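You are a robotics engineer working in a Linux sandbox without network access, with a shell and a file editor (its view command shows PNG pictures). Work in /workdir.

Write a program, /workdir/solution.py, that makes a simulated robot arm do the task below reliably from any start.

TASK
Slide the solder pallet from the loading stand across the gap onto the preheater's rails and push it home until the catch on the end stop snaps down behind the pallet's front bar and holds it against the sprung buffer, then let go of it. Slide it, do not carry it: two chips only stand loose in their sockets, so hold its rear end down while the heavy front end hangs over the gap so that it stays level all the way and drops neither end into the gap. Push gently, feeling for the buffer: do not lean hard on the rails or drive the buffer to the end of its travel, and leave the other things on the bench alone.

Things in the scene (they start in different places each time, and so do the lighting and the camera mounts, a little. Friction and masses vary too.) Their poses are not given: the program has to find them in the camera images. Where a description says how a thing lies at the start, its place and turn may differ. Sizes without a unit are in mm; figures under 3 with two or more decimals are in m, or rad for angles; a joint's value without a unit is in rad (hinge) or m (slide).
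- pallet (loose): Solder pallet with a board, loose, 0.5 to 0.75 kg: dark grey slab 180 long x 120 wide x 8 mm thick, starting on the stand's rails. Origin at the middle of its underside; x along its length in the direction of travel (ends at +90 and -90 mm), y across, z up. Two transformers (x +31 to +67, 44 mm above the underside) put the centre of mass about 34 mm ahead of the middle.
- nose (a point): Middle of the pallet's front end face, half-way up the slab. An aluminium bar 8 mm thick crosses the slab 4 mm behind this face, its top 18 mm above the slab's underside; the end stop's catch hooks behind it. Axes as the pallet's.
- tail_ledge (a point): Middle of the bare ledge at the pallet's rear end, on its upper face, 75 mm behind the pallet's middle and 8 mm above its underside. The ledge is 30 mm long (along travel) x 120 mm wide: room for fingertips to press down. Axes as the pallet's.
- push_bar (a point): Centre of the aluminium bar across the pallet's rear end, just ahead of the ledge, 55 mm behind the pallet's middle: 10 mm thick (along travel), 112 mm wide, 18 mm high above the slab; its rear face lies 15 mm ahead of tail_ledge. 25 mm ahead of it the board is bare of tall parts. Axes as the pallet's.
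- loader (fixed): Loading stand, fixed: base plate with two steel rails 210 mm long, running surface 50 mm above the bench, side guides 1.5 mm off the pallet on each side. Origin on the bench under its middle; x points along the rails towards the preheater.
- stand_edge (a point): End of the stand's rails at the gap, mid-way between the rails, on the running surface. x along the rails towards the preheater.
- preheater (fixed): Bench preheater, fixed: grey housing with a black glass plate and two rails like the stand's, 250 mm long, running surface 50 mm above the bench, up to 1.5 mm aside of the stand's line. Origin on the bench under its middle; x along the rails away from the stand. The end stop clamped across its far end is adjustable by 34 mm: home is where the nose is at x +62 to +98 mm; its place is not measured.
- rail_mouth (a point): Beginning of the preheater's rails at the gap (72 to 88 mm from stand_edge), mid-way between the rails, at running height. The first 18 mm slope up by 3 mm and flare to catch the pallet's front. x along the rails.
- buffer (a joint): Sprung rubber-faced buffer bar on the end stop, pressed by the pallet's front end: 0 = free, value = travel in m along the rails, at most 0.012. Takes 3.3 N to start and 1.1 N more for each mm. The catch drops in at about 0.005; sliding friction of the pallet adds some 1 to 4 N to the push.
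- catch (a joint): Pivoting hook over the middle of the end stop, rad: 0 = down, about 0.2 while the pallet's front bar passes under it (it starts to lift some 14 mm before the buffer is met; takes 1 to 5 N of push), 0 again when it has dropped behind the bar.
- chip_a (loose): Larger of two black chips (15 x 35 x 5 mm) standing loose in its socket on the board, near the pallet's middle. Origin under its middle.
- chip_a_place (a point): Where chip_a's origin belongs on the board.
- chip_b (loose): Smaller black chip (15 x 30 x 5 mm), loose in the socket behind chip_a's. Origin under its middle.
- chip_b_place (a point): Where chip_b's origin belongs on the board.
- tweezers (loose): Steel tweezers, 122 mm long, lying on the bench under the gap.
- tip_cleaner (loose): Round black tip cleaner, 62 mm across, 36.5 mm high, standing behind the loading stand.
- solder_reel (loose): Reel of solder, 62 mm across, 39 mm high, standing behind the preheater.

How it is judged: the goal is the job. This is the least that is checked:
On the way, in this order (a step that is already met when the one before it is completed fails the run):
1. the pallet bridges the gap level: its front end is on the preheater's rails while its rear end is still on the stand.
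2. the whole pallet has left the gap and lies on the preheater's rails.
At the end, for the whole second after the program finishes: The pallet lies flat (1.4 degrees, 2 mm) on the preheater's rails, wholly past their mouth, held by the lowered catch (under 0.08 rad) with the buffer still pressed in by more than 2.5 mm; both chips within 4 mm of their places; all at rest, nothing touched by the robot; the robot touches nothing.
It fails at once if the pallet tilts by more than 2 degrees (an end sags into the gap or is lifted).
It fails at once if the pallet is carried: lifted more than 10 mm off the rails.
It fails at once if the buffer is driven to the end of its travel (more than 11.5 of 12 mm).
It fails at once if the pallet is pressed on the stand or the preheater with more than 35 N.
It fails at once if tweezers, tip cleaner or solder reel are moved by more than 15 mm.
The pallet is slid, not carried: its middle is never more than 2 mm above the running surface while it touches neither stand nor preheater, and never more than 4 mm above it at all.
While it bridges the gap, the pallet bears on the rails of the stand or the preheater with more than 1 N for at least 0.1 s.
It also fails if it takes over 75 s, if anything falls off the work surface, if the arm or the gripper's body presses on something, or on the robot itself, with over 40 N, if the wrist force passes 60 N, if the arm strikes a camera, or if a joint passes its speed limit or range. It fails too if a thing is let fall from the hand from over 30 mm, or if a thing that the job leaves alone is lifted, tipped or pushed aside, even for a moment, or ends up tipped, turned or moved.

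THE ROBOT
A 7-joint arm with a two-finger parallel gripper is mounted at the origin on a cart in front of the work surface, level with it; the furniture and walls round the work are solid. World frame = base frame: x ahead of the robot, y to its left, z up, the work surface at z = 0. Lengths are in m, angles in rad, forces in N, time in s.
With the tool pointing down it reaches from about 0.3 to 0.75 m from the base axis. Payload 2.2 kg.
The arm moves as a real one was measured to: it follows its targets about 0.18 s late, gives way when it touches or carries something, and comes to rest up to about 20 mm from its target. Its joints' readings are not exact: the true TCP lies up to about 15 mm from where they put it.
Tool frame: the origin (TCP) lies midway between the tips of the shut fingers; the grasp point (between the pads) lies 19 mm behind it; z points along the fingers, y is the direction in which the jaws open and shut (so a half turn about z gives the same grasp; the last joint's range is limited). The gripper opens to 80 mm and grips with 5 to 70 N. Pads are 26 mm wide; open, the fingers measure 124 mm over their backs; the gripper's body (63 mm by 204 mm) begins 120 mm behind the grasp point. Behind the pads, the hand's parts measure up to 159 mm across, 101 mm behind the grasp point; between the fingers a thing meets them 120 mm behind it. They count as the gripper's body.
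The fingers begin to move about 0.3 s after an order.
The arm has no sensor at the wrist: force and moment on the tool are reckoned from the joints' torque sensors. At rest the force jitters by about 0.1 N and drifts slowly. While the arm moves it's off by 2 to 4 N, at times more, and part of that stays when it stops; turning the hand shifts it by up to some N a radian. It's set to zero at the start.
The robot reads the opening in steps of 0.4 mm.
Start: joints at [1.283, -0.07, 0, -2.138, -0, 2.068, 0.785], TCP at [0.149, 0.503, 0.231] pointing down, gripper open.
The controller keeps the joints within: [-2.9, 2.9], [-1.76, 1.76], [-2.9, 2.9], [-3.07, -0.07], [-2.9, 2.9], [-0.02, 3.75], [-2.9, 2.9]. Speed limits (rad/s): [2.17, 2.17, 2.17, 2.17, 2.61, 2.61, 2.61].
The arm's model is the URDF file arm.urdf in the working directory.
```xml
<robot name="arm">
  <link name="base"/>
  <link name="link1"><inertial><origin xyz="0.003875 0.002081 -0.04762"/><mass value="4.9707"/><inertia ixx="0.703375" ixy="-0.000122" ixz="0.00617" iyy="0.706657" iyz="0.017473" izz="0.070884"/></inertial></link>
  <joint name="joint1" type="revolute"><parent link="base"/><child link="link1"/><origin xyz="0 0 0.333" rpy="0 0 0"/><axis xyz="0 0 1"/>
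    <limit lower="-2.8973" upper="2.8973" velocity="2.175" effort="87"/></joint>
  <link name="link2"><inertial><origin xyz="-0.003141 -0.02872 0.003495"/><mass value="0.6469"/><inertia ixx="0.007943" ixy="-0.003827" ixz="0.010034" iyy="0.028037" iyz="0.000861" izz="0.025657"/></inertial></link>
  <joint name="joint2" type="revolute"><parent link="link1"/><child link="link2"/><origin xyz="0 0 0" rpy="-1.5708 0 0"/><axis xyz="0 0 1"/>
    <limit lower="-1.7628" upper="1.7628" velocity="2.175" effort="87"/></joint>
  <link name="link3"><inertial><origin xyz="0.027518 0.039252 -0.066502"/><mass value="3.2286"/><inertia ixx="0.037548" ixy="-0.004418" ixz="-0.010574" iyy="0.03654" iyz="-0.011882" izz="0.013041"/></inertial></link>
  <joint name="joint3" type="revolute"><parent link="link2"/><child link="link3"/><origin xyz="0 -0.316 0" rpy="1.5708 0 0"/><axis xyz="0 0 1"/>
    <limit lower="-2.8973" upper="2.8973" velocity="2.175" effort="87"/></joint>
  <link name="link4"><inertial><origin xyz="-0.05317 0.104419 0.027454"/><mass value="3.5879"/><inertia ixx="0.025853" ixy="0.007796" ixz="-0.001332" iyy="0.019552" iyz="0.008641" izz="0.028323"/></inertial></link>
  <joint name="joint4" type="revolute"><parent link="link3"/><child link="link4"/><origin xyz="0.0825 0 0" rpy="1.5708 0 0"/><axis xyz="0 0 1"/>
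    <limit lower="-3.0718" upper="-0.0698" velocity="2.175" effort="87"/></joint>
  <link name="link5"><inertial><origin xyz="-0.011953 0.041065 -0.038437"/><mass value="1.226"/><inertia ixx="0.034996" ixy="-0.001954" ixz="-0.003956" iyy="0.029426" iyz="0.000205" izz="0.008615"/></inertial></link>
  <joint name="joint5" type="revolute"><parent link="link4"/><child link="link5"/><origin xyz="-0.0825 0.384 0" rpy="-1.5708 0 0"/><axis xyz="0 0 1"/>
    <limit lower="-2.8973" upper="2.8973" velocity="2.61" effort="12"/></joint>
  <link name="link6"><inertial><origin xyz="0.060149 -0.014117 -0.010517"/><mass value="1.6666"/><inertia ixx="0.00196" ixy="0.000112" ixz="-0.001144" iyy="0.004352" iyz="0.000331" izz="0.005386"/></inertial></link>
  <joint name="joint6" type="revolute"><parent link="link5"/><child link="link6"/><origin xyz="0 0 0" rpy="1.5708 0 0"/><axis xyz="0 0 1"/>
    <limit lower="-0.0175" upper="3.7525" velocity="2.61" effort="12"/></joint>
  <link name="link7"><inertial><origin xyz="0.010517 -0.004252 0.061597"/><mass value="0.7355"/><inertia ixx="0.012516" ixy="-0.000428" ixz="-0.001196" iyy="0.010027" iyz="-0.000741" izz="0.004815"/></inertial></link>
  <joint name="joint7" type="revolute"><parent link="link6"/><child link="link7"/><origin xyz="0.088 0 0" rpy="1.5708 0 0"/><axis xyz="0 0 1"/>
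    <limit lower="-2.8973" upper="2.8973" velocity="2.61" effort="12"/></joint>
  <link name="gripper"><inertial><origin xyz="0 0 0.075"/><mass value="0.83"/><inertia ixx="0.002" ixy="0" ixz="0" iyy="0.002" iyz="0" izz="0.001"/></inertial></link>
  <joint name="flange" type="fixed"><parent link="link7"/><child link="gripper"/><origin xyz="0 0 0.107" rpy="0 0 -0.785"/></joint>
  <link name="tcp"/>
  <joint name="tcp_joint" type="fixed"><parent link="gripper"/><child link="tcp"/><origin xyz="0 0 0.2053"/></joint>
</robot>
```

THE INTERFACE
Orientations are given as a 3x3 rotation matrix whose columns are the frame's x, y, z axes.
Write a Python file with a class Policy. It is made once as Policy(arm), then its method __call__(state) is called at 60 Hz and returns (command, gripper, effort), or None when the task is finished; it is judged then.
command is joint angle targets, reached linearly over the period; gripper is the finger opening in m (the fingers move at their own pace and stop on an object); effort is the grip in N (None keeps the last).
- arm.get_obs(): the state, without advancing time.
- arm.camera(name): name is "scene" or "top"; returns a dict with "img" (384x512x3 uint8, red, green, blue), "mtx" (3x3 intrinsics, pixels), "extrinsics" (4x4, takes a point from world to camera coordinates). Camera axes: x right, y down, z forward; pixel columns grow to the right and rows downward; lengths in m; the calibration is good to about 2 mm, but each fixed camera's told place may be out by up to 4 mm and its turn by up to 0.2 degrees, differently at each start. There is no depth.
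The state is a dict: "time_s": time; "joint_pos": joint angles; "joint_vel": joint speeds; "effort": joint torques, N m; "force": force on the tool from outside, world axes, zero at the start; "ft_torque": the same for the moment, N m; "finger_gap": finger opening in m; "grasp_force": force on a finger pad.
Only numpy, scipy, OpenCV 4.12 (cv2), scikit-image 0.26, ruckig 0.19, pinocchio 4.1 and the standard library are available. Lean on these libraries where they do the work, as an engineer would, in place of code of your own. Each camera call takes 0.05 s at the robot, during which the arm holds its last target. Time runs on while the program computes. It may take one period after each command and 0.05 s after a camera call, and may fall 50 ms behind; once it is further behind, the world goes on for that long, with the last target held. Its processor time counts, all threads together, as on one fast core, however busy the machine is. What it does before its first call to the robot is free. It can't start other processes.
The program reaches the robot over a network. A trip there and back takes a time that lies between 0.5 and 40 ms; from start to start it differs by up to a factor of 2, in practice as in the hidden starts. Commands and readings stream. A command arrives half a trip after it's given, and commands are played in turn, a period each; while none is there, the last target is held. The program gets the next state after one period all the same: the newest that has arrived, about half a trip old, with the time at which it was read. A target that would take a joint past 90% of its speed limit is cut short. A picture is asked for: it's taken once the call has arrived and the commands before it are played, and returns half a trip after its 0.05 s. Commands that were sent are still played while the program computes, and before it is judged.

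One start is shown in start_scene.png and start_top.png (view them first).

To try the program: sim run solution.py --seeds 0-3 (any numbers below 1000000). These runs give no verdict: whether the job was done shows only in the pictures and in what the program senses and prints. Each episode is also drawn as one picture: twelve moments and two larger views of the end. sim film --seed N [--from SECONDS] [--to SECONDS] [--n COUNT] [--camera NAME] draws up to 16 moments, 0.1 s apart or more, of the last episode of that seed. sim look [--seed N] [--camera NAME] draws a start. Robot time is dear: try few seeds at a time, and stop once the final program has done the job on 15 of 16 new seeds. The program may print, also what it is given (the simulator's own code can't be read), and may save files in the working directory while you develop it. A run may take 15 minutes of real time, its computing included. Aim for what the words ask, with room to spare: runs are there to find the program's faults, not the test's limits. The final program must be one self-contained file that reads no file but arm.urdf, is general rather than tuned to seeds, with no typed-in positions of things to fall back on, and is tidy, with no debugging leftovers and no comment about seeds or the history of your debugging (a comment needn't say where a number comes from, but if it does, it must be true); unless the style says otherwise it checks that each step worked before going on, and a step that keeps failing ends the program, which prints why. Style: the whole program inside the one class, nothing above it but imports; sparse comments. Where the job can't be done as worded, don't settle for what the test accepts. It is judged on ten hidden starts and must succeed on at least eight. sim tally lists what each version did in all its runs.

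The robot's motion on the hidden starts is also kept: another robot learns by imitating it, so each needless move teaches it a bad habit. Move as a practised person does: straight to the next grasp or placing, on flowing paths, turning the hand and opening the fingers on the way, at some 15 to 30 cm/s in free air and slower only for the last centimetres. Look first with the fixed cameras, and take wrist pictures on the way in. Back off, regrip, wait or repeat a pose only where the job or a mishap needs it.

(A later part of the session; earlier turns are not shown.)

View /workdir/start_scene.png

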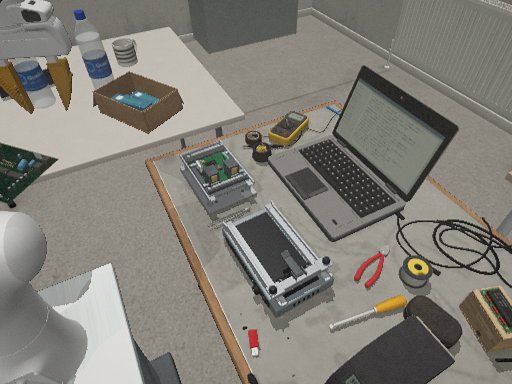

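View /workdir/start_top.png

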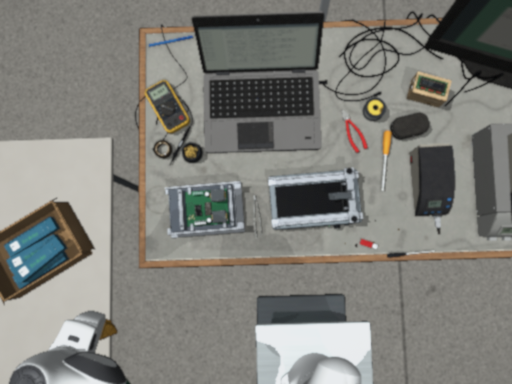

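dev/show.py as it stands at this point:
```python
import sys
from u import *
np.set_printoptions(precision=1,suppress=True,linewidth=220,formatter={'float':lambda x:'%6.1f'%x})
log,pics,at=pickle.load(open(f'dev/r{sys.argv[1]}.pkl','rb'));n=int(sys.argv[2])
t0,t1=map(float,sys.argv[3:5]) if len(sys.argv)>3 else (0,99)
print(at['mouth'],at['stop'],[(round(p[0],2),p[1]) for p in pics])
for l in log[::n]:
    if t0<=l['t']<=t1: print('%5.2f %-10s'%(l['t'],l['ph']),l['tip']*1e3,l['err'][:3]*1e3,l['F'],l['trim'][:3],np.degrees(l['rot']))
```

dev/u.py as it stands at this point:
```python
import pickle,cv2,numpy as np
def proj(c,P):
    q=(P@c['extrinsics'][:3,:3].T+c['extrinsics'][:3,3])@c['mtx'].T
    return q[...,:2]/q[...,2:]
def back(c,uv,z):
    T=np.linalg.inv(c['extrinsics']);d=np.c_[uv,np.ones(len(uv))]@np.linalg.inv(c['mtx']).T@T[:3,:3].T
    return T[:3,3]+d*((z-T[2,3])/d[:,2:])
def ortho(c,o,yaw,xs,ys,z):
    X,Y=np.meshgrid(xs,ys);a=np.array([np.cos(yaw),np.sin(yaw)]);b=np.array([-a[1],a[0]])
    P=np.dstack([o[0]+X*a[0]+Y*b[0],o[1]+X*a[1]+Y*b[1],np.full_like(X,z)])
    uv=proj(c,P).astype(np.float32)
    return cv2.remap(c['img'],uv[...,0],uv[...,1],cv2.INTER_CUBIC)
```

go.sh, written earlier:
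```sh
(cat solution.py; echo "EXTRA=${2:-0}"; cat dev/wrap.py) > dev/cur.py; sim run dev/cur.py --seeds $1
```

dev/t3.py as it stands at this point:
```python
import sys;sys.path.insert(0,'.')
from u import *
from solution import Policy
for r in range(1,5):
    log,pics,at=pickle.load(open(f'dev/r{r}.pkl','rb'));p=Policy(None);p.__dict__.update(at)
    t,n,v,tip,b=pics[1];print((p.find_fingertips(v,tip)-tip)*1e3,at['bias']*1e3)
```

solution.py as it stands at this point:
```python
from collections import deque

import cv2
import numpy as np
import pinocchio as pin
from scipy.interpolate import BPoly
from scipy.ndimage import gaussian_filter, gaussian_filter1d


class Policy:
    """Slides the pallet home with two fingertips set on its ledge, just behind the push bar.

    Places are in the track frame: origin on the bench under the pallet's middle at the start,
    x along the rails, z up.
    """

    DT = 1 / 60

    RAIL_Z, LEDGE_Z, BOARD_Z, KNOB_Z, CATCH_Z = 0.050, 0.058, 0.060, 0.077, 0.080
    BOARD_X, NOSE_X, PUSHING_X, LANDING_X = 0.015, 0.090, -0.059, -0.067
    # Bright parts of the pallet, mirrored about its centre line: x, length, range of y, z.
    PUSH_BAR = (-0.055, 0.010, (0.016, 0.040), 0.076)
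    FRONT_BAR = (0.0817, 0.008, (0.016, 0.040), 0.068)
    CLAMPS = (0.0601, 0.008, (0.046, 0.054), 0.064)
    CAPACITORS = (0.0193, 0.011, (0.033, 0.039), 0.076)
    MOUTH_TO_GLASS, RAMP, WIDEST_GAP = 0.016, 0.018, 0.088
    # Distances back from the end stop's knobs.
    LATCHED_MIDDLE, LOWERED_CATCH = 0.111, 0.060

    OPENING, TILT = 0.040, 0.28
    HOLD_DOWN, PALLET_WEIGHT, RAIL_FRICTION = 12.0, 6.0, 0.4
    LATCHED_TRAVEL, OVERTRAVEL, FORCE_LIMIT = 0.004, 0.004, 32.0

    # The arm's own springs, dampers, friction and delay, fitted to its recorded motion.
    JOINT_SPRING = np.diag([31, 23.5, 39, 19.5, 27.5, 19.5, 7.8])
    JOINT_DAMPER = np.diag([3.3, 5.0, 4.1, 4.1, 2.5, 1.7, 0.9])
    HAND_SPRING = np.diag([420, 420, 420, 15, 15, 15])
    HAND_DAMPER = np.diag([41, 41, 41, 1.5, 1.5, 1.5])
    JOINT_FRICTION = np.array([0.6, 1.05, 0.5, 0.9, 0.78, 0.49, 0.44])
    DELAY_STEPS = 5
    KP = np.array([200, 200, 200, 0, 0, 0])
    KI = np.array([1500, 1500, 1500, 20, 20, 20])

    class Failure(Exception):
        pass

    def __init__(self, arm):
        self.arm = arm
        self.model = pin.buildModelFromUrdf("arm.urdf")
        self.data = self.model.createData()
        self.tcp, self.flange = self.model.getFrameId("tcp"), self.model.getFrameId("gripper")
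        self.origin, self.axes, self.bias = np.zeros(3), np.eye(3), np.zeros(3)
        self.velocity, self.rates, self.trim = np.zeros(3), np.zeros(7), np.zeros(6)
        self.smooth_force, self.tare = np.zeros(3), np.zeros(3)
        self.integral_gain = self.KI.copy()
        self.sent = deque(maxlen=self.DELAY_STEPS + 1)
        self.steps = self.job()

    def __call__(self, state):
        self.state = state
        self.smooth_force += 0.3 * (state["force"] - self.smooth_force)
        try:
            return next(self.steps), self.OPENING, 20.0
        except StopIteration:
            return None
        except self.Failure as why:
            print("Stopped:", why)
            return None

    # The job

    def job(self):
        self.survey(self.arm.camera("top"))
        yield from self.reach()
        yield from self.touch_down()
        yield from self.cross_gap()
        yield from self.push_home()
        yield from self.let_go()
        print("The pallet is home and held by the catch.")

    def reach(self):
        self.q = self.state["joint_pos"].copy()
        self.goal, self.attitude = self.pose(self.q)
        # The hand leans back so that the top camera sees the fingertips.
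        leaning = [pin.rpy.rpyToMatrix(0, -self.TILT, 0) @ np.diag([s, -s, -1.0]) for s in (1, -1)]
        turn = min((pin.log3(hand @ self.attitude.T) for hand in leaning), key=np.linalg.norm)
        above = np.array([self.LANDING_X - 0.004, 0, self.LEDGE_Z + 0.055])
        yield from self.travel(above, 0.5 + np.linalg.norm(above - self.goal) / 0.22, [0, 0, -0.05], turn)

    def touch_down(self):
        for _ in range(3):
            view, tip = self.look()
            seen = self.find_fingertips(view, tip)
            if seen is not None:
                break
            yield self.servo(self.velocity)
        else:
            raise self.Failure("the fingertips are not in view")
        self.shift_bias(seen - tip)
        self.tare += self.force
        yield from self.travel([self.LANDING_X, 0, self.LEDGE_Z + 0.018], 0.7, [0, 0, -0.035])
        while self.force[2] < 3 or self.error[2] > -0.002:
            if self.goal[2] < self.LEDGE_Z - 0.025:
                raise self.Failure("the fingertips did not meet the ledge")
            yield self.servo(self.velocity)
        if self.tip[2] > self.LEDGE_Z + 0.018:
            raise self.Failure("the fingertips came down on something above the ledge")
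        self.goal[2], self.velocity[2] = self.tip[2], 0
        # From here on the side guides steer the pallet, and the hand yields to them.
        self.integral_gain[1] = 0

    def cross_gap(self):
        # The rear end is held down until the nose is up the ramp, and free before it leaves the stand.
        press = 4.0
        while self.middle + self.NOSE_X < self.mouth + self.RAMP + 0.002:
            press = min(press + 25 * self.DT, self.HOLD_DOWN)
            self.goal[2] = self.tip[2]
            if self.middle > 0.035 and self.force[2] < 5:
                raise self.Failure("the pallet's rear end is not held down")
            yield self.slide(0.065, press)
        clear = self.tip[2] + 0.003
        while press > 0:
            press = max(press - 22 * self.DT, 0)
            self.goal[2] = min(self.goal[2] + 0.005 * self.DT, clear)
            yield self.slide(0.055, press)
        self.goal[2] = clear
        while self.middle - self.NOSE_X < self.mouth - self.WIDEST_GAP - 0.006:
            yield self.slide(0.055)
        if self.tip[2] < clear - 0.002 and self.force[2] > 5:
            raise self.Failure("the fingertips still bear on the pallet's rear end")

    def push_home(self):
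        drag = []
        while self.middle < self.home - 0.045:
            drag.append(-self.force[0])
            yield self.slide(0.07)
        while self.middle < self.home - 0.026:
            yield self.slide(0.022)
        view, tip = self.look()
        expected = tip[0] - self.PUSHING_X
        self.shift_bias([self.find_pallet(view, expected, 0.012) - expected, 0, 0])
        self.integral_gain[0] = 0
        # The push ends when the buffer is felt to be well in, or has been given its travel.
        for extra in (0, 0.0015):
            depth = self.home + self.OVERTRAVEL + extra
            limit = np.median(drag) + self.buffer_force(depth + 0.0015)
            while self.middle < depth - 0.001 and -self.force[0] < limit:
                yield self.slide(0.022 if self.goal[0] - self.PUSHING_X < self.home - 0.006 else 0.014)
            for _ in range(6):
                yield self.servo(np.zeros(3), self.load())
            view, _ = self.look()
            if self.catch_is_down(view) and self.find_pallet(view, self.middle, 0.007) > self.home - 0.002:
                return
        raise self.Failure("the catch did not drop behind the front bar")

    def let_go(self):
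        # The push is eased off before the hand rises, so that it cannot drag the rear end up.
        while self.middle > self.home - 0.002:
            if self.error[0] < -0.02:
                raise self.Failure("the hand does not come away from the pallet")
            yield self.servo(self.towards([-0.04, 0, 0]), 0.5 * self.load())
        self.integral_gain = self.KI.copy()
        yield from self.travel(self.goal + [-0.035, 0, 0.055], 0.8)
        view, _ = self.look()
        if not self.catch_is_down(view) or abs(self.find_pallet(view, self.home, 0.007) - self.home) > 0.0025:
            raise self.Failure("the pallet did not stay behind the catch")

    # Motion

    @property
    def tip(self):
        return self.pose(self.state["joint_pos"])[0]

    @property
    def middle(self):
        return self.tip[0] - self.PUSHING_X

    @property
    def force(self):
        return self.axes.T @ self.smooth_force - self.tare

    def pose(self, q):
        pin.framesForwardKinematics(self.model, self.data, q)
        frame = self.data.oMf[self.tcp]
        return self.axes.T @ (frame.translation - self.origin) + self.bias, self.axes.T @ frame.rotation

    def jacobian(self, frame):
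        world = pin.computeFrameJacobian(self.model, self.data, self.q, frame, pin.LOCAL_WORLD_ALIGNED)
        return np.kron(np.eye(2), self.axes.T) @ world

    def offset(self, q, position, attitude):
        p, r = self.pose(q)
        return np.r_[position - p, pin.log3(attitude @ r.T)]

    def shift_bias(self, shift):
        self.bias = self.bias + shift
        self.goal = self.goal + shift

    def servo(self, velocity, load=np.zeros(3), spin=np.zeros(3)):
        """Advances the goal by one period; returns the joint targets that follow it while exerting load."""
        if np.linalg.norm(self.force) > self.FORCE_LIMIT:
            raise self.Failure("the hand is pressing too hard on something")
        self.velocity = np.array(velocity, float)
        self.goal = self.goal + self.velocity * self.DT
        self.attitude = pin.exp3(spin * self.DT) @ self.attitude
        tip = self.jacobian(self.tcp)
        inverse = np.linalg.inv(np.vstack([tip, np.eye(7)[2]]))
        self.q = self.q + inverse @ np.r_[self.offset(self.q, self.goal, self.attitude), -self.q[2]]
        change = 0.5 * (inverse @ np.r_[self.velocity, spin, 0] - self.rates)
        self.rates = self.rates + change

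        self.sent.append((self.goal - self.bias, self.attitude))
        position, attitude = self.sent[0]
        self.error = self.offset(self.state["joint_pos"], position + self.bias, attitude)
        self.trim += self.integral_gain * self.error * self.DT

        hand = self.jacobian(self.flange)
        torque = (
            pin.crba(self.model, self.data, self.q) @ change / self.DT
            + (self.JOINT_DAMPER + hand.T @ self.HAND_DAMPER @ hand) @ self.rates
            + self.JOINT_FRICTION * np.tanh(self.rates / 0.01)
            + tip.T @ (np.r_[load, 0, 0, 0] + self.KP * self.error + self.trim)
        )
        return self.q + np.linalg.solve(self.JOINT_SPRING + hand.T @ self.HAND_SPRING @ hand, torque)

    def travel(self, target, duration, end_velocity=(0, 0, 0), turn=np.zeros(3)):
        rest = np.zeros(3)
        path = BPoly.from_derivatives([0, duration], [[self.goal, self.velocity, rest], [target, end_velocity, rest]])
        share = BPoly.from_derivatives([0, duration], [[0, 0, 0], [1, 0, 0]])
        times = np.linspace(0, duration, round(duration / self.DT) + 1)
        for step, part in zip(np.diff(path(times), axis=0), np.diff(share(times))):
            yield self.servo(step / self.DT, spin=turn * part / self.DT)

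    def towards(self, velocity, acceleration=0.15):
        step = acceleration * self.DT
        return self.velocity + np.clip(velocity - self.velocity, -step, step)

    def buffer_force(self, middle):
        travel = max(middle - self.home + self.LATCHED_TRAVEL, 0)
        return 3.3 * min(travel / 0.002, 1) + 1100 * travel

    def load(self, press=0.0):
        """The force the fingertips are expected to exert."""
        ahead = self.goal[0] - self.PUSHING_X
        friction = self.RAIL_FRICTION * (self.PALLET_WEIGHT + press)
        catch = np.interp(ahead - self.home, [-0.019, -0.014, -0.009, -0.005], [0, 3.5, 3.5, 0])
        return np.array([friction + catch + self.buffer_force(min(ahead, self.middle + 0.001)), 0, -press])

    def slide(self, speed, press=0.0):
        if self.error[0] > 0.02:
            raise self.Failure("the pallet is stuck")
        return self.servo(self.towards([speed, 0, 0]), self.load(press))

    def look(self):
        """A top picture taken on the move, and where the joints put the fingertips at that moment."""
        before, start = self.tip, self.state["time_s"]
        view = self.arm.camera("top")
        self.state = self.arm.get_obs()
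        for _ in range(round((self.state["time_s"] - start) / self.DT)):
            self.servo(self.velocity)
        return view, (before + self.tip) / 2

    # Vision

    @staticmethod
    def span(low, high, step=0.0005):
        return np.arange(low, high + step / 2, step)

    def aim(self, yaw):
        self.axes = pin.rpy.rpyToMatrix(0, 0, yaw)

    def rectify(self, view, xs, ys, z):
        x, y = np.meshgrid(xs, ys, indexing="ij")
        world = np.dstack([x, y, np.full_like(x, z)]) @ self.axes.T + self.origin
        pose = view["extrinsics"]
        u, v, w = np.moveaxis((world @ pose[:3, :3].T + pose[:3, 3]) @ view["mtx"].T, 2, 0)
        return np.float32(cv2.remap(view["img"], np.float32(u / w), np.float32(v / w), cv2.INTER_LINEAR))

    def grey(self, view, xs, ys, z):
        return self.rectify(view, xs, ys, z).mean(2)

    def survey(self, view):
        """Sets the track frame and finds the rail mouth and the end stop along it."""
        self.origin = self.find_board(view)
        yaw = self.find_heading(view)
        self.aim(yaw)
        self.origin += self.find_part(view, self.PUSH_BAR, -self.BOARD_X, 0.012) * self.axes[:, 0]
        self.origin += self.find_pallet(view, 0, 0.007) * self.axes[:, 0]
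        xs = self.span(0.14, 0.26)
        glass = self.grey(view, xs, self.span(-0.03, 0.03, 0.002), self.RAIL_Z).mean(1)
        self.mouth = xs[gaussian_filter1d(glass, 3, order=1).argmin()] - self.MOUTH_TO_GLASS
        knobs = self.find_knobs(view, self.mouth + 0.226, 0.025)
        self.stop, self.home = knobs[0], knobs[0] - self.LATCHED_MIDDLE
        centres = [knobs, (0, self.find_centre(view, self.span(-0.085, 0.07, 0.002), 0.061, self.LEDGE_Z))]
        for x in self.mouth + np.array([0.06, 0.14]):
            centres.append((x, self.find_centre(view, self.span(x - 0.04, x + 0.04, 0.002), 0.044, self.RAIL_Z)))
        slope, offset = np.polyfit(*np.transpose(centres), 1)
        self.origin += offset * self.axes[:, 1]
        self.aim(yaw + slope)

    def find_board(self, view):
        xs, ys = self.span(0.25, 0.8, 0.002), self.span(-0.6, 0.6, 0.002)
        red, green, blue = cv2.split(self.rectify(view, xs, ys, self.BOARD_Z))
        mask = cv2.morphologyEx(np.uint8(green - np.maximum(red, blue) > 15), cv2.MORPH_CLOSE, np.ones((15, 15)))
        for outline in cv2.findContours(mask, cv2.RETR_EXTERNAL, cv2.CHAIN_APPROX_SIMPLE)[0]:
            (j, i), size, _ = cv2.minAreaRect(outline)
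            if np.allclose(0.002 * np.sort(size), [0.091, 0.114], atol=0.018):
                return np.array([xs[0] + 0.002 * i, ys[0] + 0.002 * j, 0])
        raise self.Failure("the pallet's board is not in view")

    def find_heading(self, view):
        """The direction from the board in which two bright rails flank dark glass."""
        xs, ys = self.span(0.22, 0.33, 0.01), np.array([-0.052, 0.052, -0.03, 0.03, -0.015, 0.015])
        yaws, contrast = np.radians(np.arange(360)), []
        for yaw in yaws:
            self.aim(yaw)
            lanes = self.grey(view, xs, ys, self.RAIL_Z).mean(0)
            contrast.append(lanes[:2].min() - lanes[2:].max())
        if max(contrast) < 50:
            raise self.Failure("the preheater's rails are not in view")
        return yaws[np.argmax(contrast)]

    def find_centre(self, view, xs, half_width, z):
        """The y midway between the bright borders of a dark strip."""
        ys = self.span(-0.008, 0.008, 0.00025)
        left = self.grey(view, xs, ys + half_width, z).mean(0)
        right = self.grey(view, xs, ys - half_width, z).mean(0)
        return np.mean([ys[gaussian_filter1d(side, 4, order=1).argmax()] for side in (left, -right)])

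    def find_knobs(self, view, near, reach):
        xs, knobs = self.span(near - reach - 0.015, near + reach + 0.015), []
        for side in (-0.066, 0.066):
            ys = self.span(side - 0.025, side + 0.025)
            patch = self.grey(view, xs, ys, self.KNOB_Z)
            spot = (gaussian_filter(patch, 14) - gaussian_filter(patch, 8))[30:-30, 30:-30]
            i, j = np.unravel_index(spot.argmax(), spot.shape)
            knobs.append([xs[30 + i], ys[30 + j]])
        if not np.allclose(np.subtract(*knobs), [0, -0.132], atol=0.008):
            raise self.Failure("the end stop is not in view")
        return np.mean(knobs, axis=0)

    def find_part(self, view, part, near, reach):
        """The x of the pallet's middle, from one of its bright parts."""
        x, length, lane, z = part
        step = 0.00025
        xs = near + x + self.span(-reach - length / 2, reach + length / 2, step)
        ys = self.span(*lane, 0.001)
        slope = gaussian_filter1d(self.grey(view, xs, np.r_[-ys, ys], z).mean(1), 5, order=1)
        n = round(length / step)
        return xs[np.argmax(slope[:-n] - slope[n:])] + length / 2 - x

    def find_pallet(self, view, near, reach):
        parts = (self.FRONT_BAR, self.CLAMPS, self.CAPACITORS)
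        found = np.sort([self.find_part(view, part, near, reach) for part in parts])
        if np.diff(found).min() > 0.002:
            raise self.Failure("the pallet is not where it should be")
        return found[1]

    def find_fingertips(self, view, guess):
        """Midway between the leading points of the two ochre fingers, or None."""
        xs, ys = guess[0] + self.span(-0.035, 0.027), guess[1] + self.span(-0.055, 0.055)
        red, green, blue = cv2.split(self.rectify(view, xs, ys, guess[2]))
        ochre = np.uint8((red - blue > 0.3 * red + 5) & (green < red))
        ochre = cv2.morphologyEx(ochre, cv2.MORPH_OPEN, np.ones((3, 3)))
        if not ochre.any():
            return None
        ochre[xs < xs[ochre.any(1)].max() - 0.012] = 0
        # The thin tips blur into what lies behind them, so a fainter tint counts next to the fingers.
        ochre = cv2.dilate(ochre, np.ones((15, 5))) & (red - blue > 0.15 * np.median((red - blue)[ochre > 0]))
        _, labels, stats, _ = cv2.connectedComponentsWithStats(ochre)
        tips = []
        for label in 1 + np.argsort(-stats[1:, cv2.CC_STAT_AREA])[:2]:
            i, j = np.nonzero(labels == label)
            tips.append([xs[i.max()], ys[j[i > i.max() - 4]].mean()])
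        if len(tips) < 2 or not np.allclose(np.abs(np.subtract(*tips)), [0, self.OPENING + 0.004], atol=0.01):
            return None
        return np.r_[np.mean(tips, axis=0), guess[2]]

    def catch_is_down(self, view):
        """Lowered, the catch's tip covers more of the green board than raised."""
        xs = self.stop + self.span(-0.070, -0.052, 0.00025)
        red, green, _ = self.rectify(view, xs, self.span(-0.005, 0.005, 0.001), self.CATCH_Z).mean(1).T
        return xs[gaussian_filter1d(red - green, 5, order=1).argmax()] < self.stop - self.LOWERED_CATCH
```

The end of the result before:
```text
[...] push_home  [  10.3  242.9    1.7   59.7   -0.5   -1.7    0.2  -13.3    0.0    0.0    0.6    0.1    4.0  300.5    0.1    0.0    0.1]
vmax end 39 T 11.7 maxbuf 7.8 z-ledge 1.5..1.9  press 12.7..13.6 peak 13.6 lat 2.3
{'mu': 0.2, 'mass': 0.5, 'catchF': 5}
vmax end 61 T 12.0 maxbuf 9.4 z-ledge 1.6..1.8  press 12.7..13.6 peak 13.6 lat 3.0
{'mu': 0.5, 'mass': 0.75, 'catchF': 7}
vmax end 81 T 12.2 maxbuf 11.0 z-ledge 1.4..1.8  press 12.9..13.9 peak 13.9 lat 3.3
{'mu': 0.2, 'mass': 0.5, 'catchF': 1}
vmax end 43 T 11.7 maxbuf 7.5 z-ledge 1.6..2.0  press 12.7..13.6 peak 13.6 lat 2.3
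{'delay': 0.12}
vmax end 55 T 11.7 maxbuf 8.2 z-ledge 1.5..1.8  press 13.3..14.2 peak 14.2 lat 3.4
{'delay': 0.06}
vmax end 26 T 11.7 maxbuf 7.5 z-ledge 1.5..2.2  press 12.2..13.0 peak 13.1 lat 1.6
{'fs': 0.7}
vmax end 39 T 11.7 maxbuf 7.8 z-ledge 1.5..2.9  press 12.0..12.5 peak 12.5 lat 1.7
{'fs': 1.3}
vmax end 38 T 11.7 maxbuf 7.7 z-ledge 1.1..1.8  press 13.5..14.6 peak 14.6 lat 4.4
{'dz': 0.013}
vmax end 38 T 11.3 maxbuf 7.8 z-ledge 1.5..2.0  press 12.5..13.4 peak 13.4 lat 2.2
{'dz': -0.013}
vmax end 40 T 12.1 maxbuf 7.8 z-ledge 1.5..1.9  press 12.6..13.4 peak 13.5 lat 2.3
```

```bash
cd /workdir; python - <<'E'
s=open('solution.py').read()
def rep(a,b):
    global s
    assert s.count(a)==1,(a,s.count(a));s=s.replace(a,b)
rep("yield self.slide(0.022 if self.goal[0] - self.PUSHING_X < self.home - 0.006 else 0.014)\n","yield self.slide(np.interp(depth + self.PUSHING_X - self.goal[0], [0.002, 0.012], [0.008, 0.022]))\n            self.goal[0] = min(self.goal[0], self.tip[0])\n")
open('solution.py','w').write(s)
E
OMP_NUM_THREADS=1 python dev/osim.py | sed -n '92,200p' | grep -v "is home"| grep -v let_go
```

```text
push_home  [   9.3  227.4    1.4   59.8   -1.1   -1.4    0.1   -4.7    0.0    0.0    0.6    0.1    3.8  285.8    0.1    0.1    0.1]
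push_home  [   9.4  229.5    1.5   59.8   -1.0   -1.5    0.0   -4.7    0.0    0.0    0.6    0.1    3.8  287.9    0.1    0.0    0.1]
push_home  [   9.5  232.1    1.3   59.9   -1.5   -1.3   -0.0   -3.0    0.0    0.0    0.6    0.1    3.8  290.7    0.1    0.1    0.1]
push_home  [   9.6  235.1    1.4   59.8   -2.5   -1.4    0.1   -5.3    0.0    0.0    0.6    0.1    3.8  293.5    0.1    0.2    0.1]
push_home  [   9.7  234.8    2.3   59.8   -0.4   -2.3    0.1   -1.9    0.0    0.0    0.6    0.1    3.8  293.5   -0.1   -0.0   -0.0]
push_home  [   9.8  235.1    2.2   59.8    0.8   -2.2    0.1   -5.6    0.0    0.0    0.6    0.1    3.8  293.5   -0.1   -0.0   -0.1]
push_home  [   9.9  236.1    1.9   59.6    1.1   -1.9    0.3   -7.0    0.0    0.0    0.6    0.1    3.8  294.4   -0.1   -0.0   -0.0]
push_home  [  10.0  237.8    1.8   59.4    0.6   -1.8    0.5   -8.6    0.0    0.0    0.6    0.1    3.9  295.8    0.0    0.0    0.0]
push_home  [  10.1  239.2    1.9   59.4    0.2   -1.9    0.5  -10.0    0.0    0.0    0.6    0.1    3.9  297.1    0.0    0.0    0.1]
push_home  [  10.2  240.4    2.1   59.4   -0.1   -2.1    0.5  -11.2    0.0    0.0    0.6    0.1    4.0  298.2    0.1    0.0    0.2]
push_home  [  10.3  241.5    2.2   59.4   -0.4   -2.2    0.5  -11.9    0.0    0.0    0.6    0.1    4.1  299.2    0.1    0.0    0.2]
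vmax end 39 T 11.8 maxbuf 6.6 z-ledge 1.5..1.9  press 12.7..13.6 peak 13.6 lat 2.3
{'mu': 0.2, 'mass': 0.5, 'catchF': 5}
vmax end 49 T 12.0 maxbuf 7.7 z-ledge 1.6..1.8  press 12.7..13.6 peak 13.6 lat 3.2
{'mu': 0.5, 'mass': 0.75, 'catchF': 7}
vmax end 59 T 12.2 maxbuf 8.1 z-ledge 1.5..1.8  press 12.9..13.9 peak 13.9 lat 3.4
{'mu': 0.2, 'mass': 0.5, 'catchF': 1}
vmax end 43 T 11.7 maxbuf 6.5 z-ledge 1.6..2.0  press 12.7..13.6 peak 13.6 lat 2.4
{'delay': 0.12}
vmax end 44 T 11.7 maxbuf 6.8 z-ledge 1.5..1.8  press 13.3..14.2 peak 14.2 lat 3.4
{'delay': 0.06}
vmax end 26 T 11.7 maxbuf 6.6 z-ledge 1.5..2.2  press 12.2..13.0 peak 13.1 lat 1.9
{'fs': 0.7}
vmax end 39 T 11.7 maxbuf 6.6 z-ledge 1.5..2.9  press 12.0..12.5 peak 12.5 lat 1.6
{'fs': 1.3}
vmax end 38 T 11.7 maxbuf 6.6 z-ledge 1.1..1.8  press 13.5..14.6 peak 14.6 lat 4.6
{'dz': 0.013}
vmax end 38 T 11.3 maxbuf 6.6 z-ledge 1.5..2.0  press 12.5..13.4 peak 13.4 lat 2.2
{'dz': -0.013}
vmax end 40 T 12.1 maxbuf 6.6 z-ledge 1.5..1.9  press 12.6..13.4 peak 13.5 lat 2.4
```

```bash
cd /workdir; sed -i 's/while self.middle < depth - 0.001 and/while self.middle < depth and/' solution.py; sh dev/go.sh 5-8 | grep -v drawn; python dev/sum.py 5 8; python dev/show.py 5 6 8 12
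```

View /workdir/dev/ends.png

```text
seed 5: ran (13.2 s)
  peaks (forces smoothed over 0.04 s; joint_speed as a share of its limit): {'wrist_N': 16.25, 'joint_speed': 0.26}
  printed:
    The pallet is home and held by the catch.
    log 6 bias [ 0.0083 -0.0104  0.    ]
seed 6: ran (13.59 s)
  peaks (forces smoothed over 0.04 s; joint_speed as a share of its limit): {'wrist_N': 15.57, 'joint_speed': 0.24}
  printed:
    The pallet is home and held by the catch.
    log 5 bias [ 0.0103 -0.01    0.    ]
seed 7: ran (13.19 s)
  peaks (forces smoothed over 0.04 s; joint_speed as a share of its limit): {'wrist_N': 15.15, 'joint_speed': 0.23}
  printed:
    The pallet is home and held by the catch.
    log 7 bias [ 0.0093 -0.01    0.    ]
seed 8: ran (13.13 s)
  peaks (forces smoothed over 0.04 s; joint_speed as a share of its limit): {'wrist_N': 15.76, 'joint_speed': 0.33}
  printed:
    The pallet is home and held by the catch.
    log 8 bias [ 0.0093 -0.0123  0.    ]
4 run
r5 T12.1 pics5 bias[  8. -10.   0.] re2.3 land x-66.6 z61.0 press12.8..14.7 pushmax8.1 lat3.7 | dz rel2.8 crit2.2..2.5 Fz0.1..0.8 end2.5..4.1 | drag2.4 Fend14.0 fk6.0 seen [ 4.5 -0.2] [1, 1]
r6 T11.7 pics5 bias[  8.5 -10.4   0. ] re-0.2 land x-66.7 z60.8 press13.5..15.9 pushmax10.1 lat2.5 | dz rel2.4 crit2.3..2.4 Fz-0.8..0.7 end2.2..4.9 | drag2.6 Fend14.3 fk6.8 seen [5.  0.5] [1, 1]
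r7 T11.7 pics5 bias[  8.5 -10.    0. ] re0.8 land x-66.8 z60.9 press14.3..16.5 pushmax7.0 lat2.1 | dz rel2.7 crit2.4..2.5 Fz1.9..2.7 end2.5..3.9 | drag1.5 Fend12.1 fk6.0 seen [4.  0.5] [1, 1]
r8 T11.7 pics5 bias[  8.8 -12.3   0. ] re0.5 land x-66.9 z61.4 press12.8..14.6 pushmax9.4 lat3.2 | dz rel2.5 crit2.2..2.3 Fz-1.5..0.9 end2.3..5.0 | drag2.1 Fend13.5 fk6.7 seen [4.3 0. ] [1, 1]
0.19800000000000006 0.43100000000000005 [(0.0, 'top'), (2.38, 'top'), (8.78, 'top'), (10.78, 'top'), (12.12, 'top'), (12.2, 'scene')]
 8.05 push_home  [ 188.3   -0.5   63.5] [   0.9    0.5    0.5] [  -2.9    0.1    0.4] [   1.6   -0.1    3.9] [  -0.1   -0.1   -0.1]
 8.15 push_home  [ 195.6   -0.8   63.5] [   0.6    0.8    0.5] [  -2.4   -0.9    0.4] [   1.7   -0.1    4.0] [  -0.1   -0.1   -0.1]
 8.25 push_home  [ 203.1   -1.0   63.5] [   0.1    1.0    0.4] [  -2.1   -0.5   -0.0] [   1.7   -0.1    4.1] [  -0.1   -0.2   -0.1]
 8.35 push_home  [ 210.5   -1.2   63.6] [  -0.3    1.2    0.4] [  -2.8   -0.7   -0.5] [   1.7   -0.1    4.1] [  -0.2   -0.2   -0.1]
 8.45 push_home  [ 217.5   -1.4   63.6] [  -0.3    1.4    0.4] [  -3.1   -0.9   -0.3] [   1.6   -0.1    4.2] [  -0.2   -0.2   -0.1]
 8.55 push_home  [ 224.3   -1.5   63.6] [  -0.3    1.6    0.3] [  -3.1   -1.1   -0.0] [   1.6   -0.1    4.2] [  -0.2   -0.1   -0.1]
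 8.65 push_home  [ 230.2   -1.6   63.7] [  -0.8    1.6    0.2] [  -3.4   -1.0    0.2] [   1.5   -0.1    4.3] [  -0.2   -0.1   -0.0]
 8.75 push_home  [ 234.4   -1.5   63.8] [  -1.2    1.6    0.1] [  -3.4   -1.0    0.3] [   1.4   -0.1    4.3] [  -0.2   -0.1   -0.0]
 8.93 push_home  [ 239.8   -1.5   63.8] [  -0.4    1.5    0.2] [  -3.3   -1.4    0.6] [   1.1   -0.1    4.3] [  -0.2   -0.1   -0.0]
 9.03 push_home  [ 240.4   -1.5   63.7] [   1.2    1.5    0.2] [  -3.9   -1.5    0.8] [   1.1   -0.1    4.4] [  -0.2   -0.0   -0.0]
 9.12 push_home  [ 241.9   -1.5   63.7] [   2.0    1.6    0.2] [  -4.7   -1.4    0.5] [   1.1   -0.1    4.4] [  -0.2   -0.0    0.0]
 9.22 push_home  [ 243.7   -1.7   63.8] [   2.4    1.7    0.2] [  -5.4   -1.5    0.2] [   1.1   -0.1    4.4] [  -0.2    0.0    0.0]
 9.32 push_home  [ 247.1   -1.8   63.8] [   1.1    1.8    0.2] [  -5.2   -0.9   -0.3] [   1.1   -0.1    4.5] [  -0.3   -0.1    0.0]
 9.43 push_home  [ 250.5   -1.7   63.7] [  -0.1    1.8    0.2] [  -3.9   -0.7   -0.1] [   1.1   -0.1    4.5] [  -0.3   -0.1   -0.0]
 9.53 push_home  [ 254.9   -1.8   63.8] [  -2.2    1.8    0.1] [  -2.6   -0.5   -0.7] [   1.1   -0.1    4.5] [  -0.3   -0.3   -0.0]
 9.62 push_home  [ 257.1   -1.6   63.6] [  -2.3    1.6    0.4] [  -4.3   -1.1    0.6] [   1.1   -0.1    4.6] [  -0.3   -0.2   -0.0]
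 9.72 push_home  [ 256.6   -1.6   63.8] [   0.0    1.6    0.2] [  -2.5   -0.7    0.5] [   1.1   -0.1    4.6] [  -0.2   -0.2    0.0]
 9.82 push_home  [ 256.7   -1.3   63.9] [   1.5    1.3    0.1] [  -2.1   -0.4    0.2] [   1.1   -0.1    4.6] [  -0.1   -0.1    0.1]
 9.93 push_home  [ 257.1   -1.4   63.8] [   2.5    1.4    0.2] [  -4.8   -1.2    0.6] [   1.1   -0.1    4.6] [  -0.2   -0.1    0.1]
10.03 push_home  [ 257.4   -1.4   63.8] [   3.4    1.4    0.2] [  -6.8   -1.5    0.8] [   1.1   -0.1    4.7] [  -0.2   -0.1    0.1]
10.12 push_home  [ 257.7   -1.4   63.8] [   4.2    1.4    0.2] [  -7.9   -1.8    1.0] [   1.1   -0.1    4.7] [  -0.2   -0.1    0.1]
10.22 push_home  [ 258.5   -1.4   63.7] [   4.2    1.4    0.2] [  -8.5   -2.0    1.5] [   1.1   -0.1    4.7] [  -0.2   -0.1    0.1]
10.32 push_home  [ 259.7   -1.4   63.7] [   3.9    1.4    0.2] [  -9.6   -2.3    1.6] [   1.1   -0.1    4.8] [  -0.2   -0.1    0.0]
10.43 push_home  [ 261.0   -1.4   63.7] [   3.4    1.5    0.2] [ -10.4   -2.8    1.8] [   1.1   -0.1    4.8] [  -0.3   -0.1   -0.0]
10.53 push_home  [ 262.2   -1.5   63.8] [   2.9    1.5    0.2] [ -11.6   -2.7    1.7] [   1.1   -0.1    4.8] [  -0.3   -0.1   -0.1]
10.62 push_home  [ 264.0   -1.5   63.8] [   1.9    1.6    0.2] [ -11.9   -2.8    1.9] [   1.1   -0.1    4.9] [  -0.3   -0.1   -0.1]
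10.72 push_home  [ 266.0   -1.6   63.8] [   0.7    1.6    0.2] [ -13.2   -3.5    2.2] [   1.1   -0.1    4.9] [  -0.4   -0.1   -0.2]
10.91 let_go     [ 267.0   -1.6   63.8] [  -1.9    1.7    0.2] [ -13.6   -3.8    2.0] [   1.1   -0.1    4.9] [  -0.4   -0.1   -0.2]
11.01 let_go     [ 265.8   -1.6   63.8] [  -1.4    1.7    0.2] [ -10.4   -3.2    1.8] [   1.1   -0.1    5.0] [  -0.4   -0.1   -0.1]
11.11 let_go     [ 261.8   -1.6   63.9] [   0.6    1.6    0.0] [  -6.7   -2.6    0.9] [   1.1   -0.1    5.0] [  -0.3   -0.1    0.2]
11.21 let_go     [ 260.4   -1.5   64.5] [  -1.7    1.6   -0.5] [  -1.5   -1.0    0.3] [   1.1   -0.1    5.0] [  -0.3   -0.2    0.0]
11.31 let_go     [ 259.5   -0.1   65.6] [  -4.7    0.1   -1.6] [   0.7   -0.3    0.8] [   1.1   -0.1    4.8] [  -0.1   -0.2   -0.0]
11.41 let_go     [ 255.8    2.4   67.3] [  -5.1   -2.4   -3.4] [   1.8    0.2    1.7] [   0.4   -0.3    4.4] [   0.2   -0.1   -0.0]
11.51 let_go     [ 249.2    3.3   68.2] [  -2.8   -3.3   -2.8] [   1.9    0.6    1.7] [  -0.3   -0.8    3.9] [   0.4    0.2   -0.1]
11.61 let_go     [ 239.7    2.2   70.0] [   1.2   -2.1    0.9] [   1.5    1.1    0.3] [  -0.3   -1.2    3.8] [   0.4    0.5   -0.0]
11.71 let_go     [ 231.0   -0.3   76.7] [   3.5    0.3    4.4] [   1.6    1.0    0.4] [   0.1   -1.3    4.2] [   0.1    0.6    0.0]
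11.81 let_go     [ 224.6   -1.4   89.1] [   3.3    1.5    4.5] [   0.8    0.8    0.7] [   0.6   -1.1    4.9] [  -0.0    0.5   -0.0]
11.91 let_go     [ 220.4   -0.5  104.7] [   1.8    0.6    1.0] [   0.6   -0.1    0.6] [   1.0   -1.0    5.3] [   0.1    0.3   -0.0]
```

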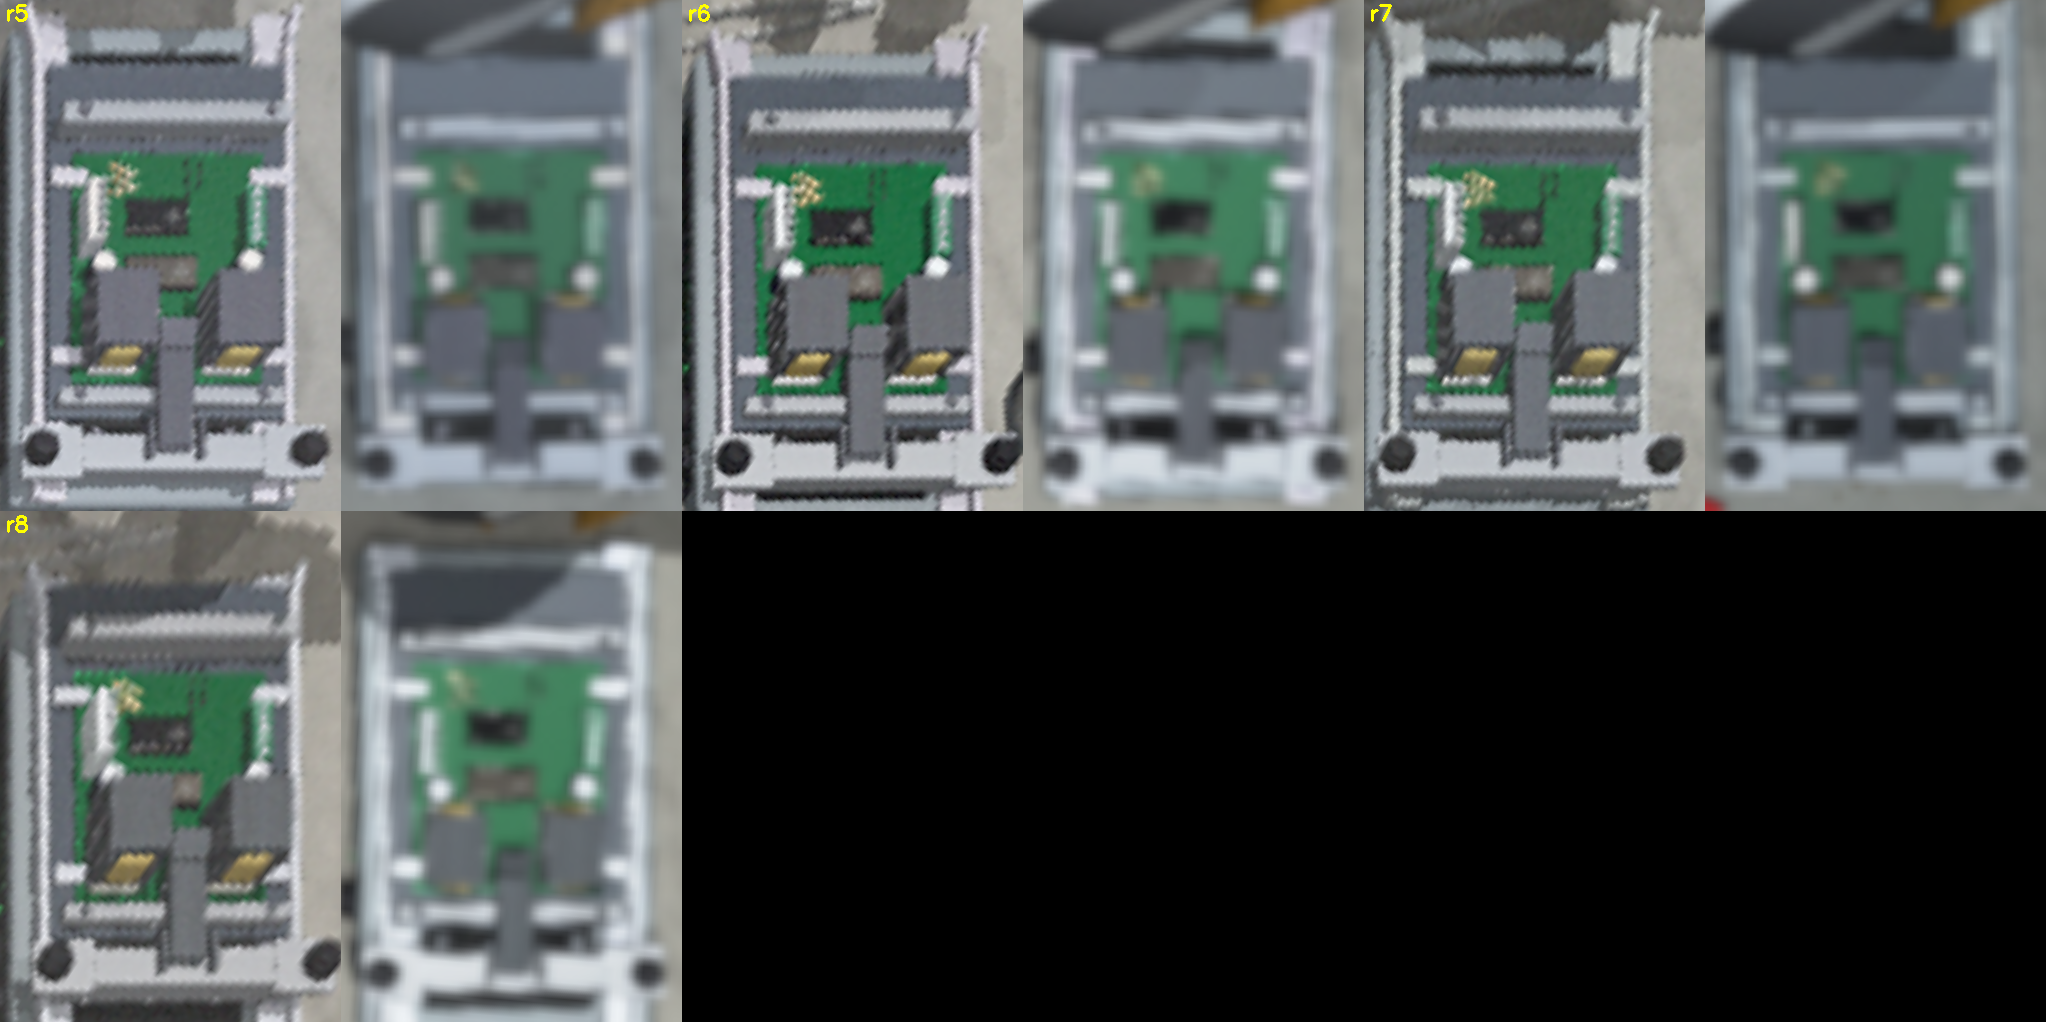

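```bash
cd /workdir; cat > dev/t4.py <<'E'
import sys;sys.path.insert(0,'.')
from u import *
from solution import Policy
from scipy.ndimage import gaussian_filter1d as gf
np.set_printoptions(precision=2,suppress=True,linewidth=220)
for r in range(0,9):
    log,pics,at=pickle.load(open(f'dev/r{r}.pkl','rb'));p=Policy(None);p.__dict__.update(at);o=[]
    for q in pics:
        if q[1]=='top' and q[0]>8:
            xs=p.stop+p.span(-.070,-.052,.00025);R,G,B=p.rectify(q[2],xs,p.span(-.005,.005,.001),.08).mean(1).T
            o.append('%.1f/%.1f'%tuple((p.stop-xs[gf(f,5,order=1).argmax()])*1e3 for f in(R-G,R/(G+1))))
    t=np.array([l['t'] for l in log]);Q=np.array([l['q'] for l in log]);V=np.diff(Q,axis=0)/np.diff(t)[:,None];k=np.unravel_index(abs(V).argmax(),V.shape)
    print(r,o,'vmax',V[k].round(2),'t',t[k[0]].round(2),'joint',k[1],'gaps',[(t[i].round(2),np.diff(t)[i].round(3)) for i in np.nonzero(np.diff(t)>.03)[0]] if r else '')
E
python dev/t4.py | sed 's/np.float64//g'; python dev/show.py 8 6 0 3.5
```

```text
0 ['62.7/62.5', '62.5/62.3', '59.0/58.7', '57.5/57.5', '57.5/57.5', '57.3/57.0', '62.7/62.5', '63.0/62.5', '63.0/62.7'] vmax -0.64 t 1.22 joint 6 gaps 
1 ['67.2/66.2', '65.5/63.8', '64.5/63.8'] vmax -0.7 t 1.24 joint 6 gaps [((0.0), (0.092)), ((2.38), (0.117)), ((8.34), (0.108)), ((9.58), (0.108))]
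2 ['64.8/63.8', '64.2/62.8', '64.2/62.8'] vmax -0.66 t 1.17 joint 6 gaps [((0.0), (0.083)), ((2.33), (0.092)), ((8.38), (0.1)), ((9.56), (0.1))]
3 ['66.5/65.7', '63.7/63.3', '63.7/63.3'] vmax -0.68 t 1.17 joint 6 gaps [((0.0), (0.083)), ((2.37), (0.092)), ((8.04), (0.1)), ((9.29), (0.1))]
4 ['62.7/63.3', '63.3/63.0', '63.7/64.0'] vmax -0.66 t 1.17 joint 6 gaps [((0.0), (0.083)), ((2.35), (0.1)), ((8.42), (0.108)), ((9.54), (0.1))]
5 ['63.7/63.0', '64.0/63.3', '64.0/63.3'] vmax -0.64 t 1.17 joint 6 gaps [((0.0), (0.083)), ((2.38), (0.1)), ((8.78), (0.092)), ((10.78), (0.1))]
6 ['65.7/64.5', '64.5/62.3', '64.0/62.3'] vmax -0.68 t 1.12 joint 6 gaps [((0.0), (0.083)), ((2.22), (0.1)), ((8.28), (0.1)), ((10.37), (0.1))]
7 ['65.0/63.8', '64.0/63.2', '64.0/63.2'] vmax -0.61 t 1.12 joint 6 gaps [((0.0), (0.083)), ((2.27), (0.1)), ((8.48), (0.1)), ((10.35), (0.1))]
8 ['63.3/62.7', '63.0/62.0', '63.0/61.7'] vmax 0.71 t 1.47 joint 3 gaps [((0.0), (0.083)), ((2.27), (0.1)), ((8.23), (0.1)), ((10.27), (0.1))]
0.19300000000000006 0.406 [(0.0, 'top'), (2.27, 'top'), (8.23, 'top'), (10.27, 'top'), (11.65, 'top'), (11.73, 'scene')]
 0.00 reach      [-153.7 -346.1  228.8] [   0.0    0.0   -0.0] [   0.0    0.0    0.0] [   0.0    0.0   -0.0] [   0.0    0.0   -0.0]
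 0.17 reach      [-153.7 -346.1  228.8] [   0.0    0.0    0.0] [   0.0    0.0   -0.0] [  -0.0    0.0    0.0] [   0.0    0.0   -0.0]
 0.27 reach      [-153.6 -346.1  228.3] [   0.1    0.7    0.4] [  -0.1    0.1    0.3] [   0.0    0.0    0.0] [   0.0    0.1   -0.2]
 0.37 reach      [-153.1 -345.4  226.0] [   0.2    2.8    2.1] [  -0.4    0.2    0.5] [   0.0    0.3    0.2] [  -0.0    0.1   -0.4]
 0.47 reach      [-152.6 -341.1  223.2] [   1.2    4.4    3.6] [  -1.2    0.4   -0.5] [   0.1    0.9    0.7] [  -0.0    0.2   -0.7]
 0.57 reach      [-151.4 -330.7  220.9] [   2.2    3.8    3.8] [  -1.3    0.9   -0.9] [   0.4    1.6    1.3] [   0.2    0.5   -1.0]
 0.67 reach      [-148.1 -315.1  219.0] [   2.3    2.1    2.6] [  -0.8    0.6   -0.4] [   0.8    2.0    1.7] [   0.6    0.7   -1.2]
 0.77 reach      [-143.1 -296.0  216.7] [   1.5    1.0    0.9] [  -0.8    1.4   -0.1] [   1.0    2.2    2.0] [   0.8    0.9   -1.5]
 0.87 reach      [-136.8 -274.4  213.2] [   0.5    1.0   -0.6] [  -0.2    0.1   -0.6] [   1.2    2.3    2.0] [   0.9    1.0   -1.7]
 0.97 reach      [-130.2 -250.4  208.2] [  -0.2    1.8   -1.3] [  -1.4    0.0   -0.9] [   1.2    2.5    1.8] [   0.9    1.1   -1.8]
 1.07 reach      [-123.6 -223.8  201.6] [  -0.4    2.4   -1.3] [  -1.1    0.5    0.4] [   1.1    2.8    1.6] [   0.9    1.2   -1.9]
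 1.17 reach      [-116.9 -194.8  194.0] [  -0.2    2.2   -0.9] [  -1.1    0.2   -0.3] [   1.1    3.2    1.4] [   1.0    1.3   -1.8]
 1.27 reach      [-109.9 -164.4  185.9] [  -0.1    1.2   -0.4] [  -1.1    0.7   -0.8] [   1.1    3.4    1.4] [   1.1    1.2   -1.7]
 1.37 reach      [-102.7 -134.0  177.6] [  -0.4   -0.2    0.0] [  -1.4    1.5   -0.1] [   1.0    3.5    1.3] [   1.1    1.2   -1.5]
 1.47 reach      [ -95.7 -105.0  169.4] [  -0.7   -1.3    0.3] [  -1.1    1.3   -0.1] [   0.9    3.4    1.4] [   1.1    1.0   -1.3]
 1.57 reach      [ -89.3  -78.7  161.3] [  -0.9   -1.9    0.3] [  -0.8    1.1    0.1] [   0.8    3.1    1.4] [   1.0    0.9   -1.1]
 1.67 reach      [ -83.9  -55.6  153.6] [  -0.9   -2.2    0.3] [  -1.7    2.0    0.4] [   0.7    2.8    1.5] [   0.8    0.7   -0.8]
 1.77 reach      [ -79.5  -36.2  146.1] [  -0.7   -2.4    0.4] [  -2.5    2.2    1.6] [   0.5    2.5    1.5] [   0.7    0.5   -0.5]
 1.87 reach      [ -76.1  -20.7  139.0] [  -0.5   -2.7    0.5] [  -2.1    1.6    1.0] [   0.5    2.1    1.6] [   0.5    0.3   -0.2]
 1.97 reach      [ -73.6   -9.4  132.3] [  -0.4   -2.9    0.7] [  -1.9    1.4    0.6] [   0.4    1.7    1.7] [   0.3    0.0    0.0]
 2.07 reach      [ -71.9   -2.1  126.2] [  -0.3   -3.0    0.9] [  -1.6    1.6    0.6] [   0.4    1.2    1.8] [   0.2   -0.2    0.2]
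 2.17 reach      [ -71.1    1.5  120.5] [  -0.2   -2.8    1.0] [  -1.6    2.0    0.6] [   0.3    0.8    1.9] [   0.0   -0.3    0.4]
 2.27 touch_down [ -62.2  -10.2  115.6] [   0.2   -1.9    0.2] [   0.0    0.0    0.0] [   0.3    0.2    2.4] [  -0.1   -0.4    0.4]
 2.45 touch_down [ -62.2  -11.1  107.7] [  -0.0   -1.1   -0.5] [  -0.0    0.1   -0.0] [   0.4   -0.1    2.4] [  -0.2   -0.3    0.5]
 2.55 touch_down [ -62.0  -11.9  103.6] [  -0.5    0.2   -1.6] [   0.1   -0.1    0.8] [   0.3   -0.1    2.2] [  -0.2   -0.3    0.4]
 2.65 touch_down [ -62.5  -11.4   98.4] [  -0.8    1.8   -1.6] [   0.8   -0.8    0.9] [   0.2    0.0    2.0] [  -0.2   -0.3    0.5]
 2.75 touch_down [ -63.8   -9.1   92.2] [  -0.6    2.5   -0.5] [   1.5   -1.3    1.1] [   0.1    0.4    1.8] [  -0.2   -0.3    0.5]
 2.85 touch_down [ -65.7   -5.2   85.9] [   0.0    1.7    0.8] [   1.6   -0.8    1.0] [   0.1    0.7    1.8] [  -0.2   -0.2    0.4]
 2.95 touch_down [ -67.1   -1.2   80.5] [   0.6    0.1    1.7] [   1.5   -0.6    0.2] [   0.1    0.8    2.0] [  -0.1   -0.1    0.3]
 3.05 touch_down [ -68.0    1.4   76.5] [   1.0   -1.5    1.8] [   1.6    0.0   -0.1] [   0.3    0.7    2.3] [  -0.1   -0.0    0.2]
 3.15 touch_down [ -68.2    1.8   73.7] [   1.2   -1.8    1.1] [   1.3   -0.2    0.4] [   0.4    0.4    2.5] [  -0.1   -0.0    0.2]
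 3.25 touch_down [ -67.9    1.3   71.3] [   0.9   -1.2    0.0] [   1.0    0.0    0.9] [   0.6    0.2    2.6] [  -0.1   -0.0    0.2]
 3.35 touch_down [ -67.3    0.3   68.6] [   0.3   -0.3   -0.8] [   1.1    0.2    0.5] [   0.7    0.1    2.5] [  -0.2   -0.1    0.2]
 3.45 touch_down [ -66.9   -0.4   65.3] [  -0.1    0.4   -1.0] [   1.1   -0.5    0.7] [   0.7    0.1    2.4] [  -0.2   -0.1    0.1]
```

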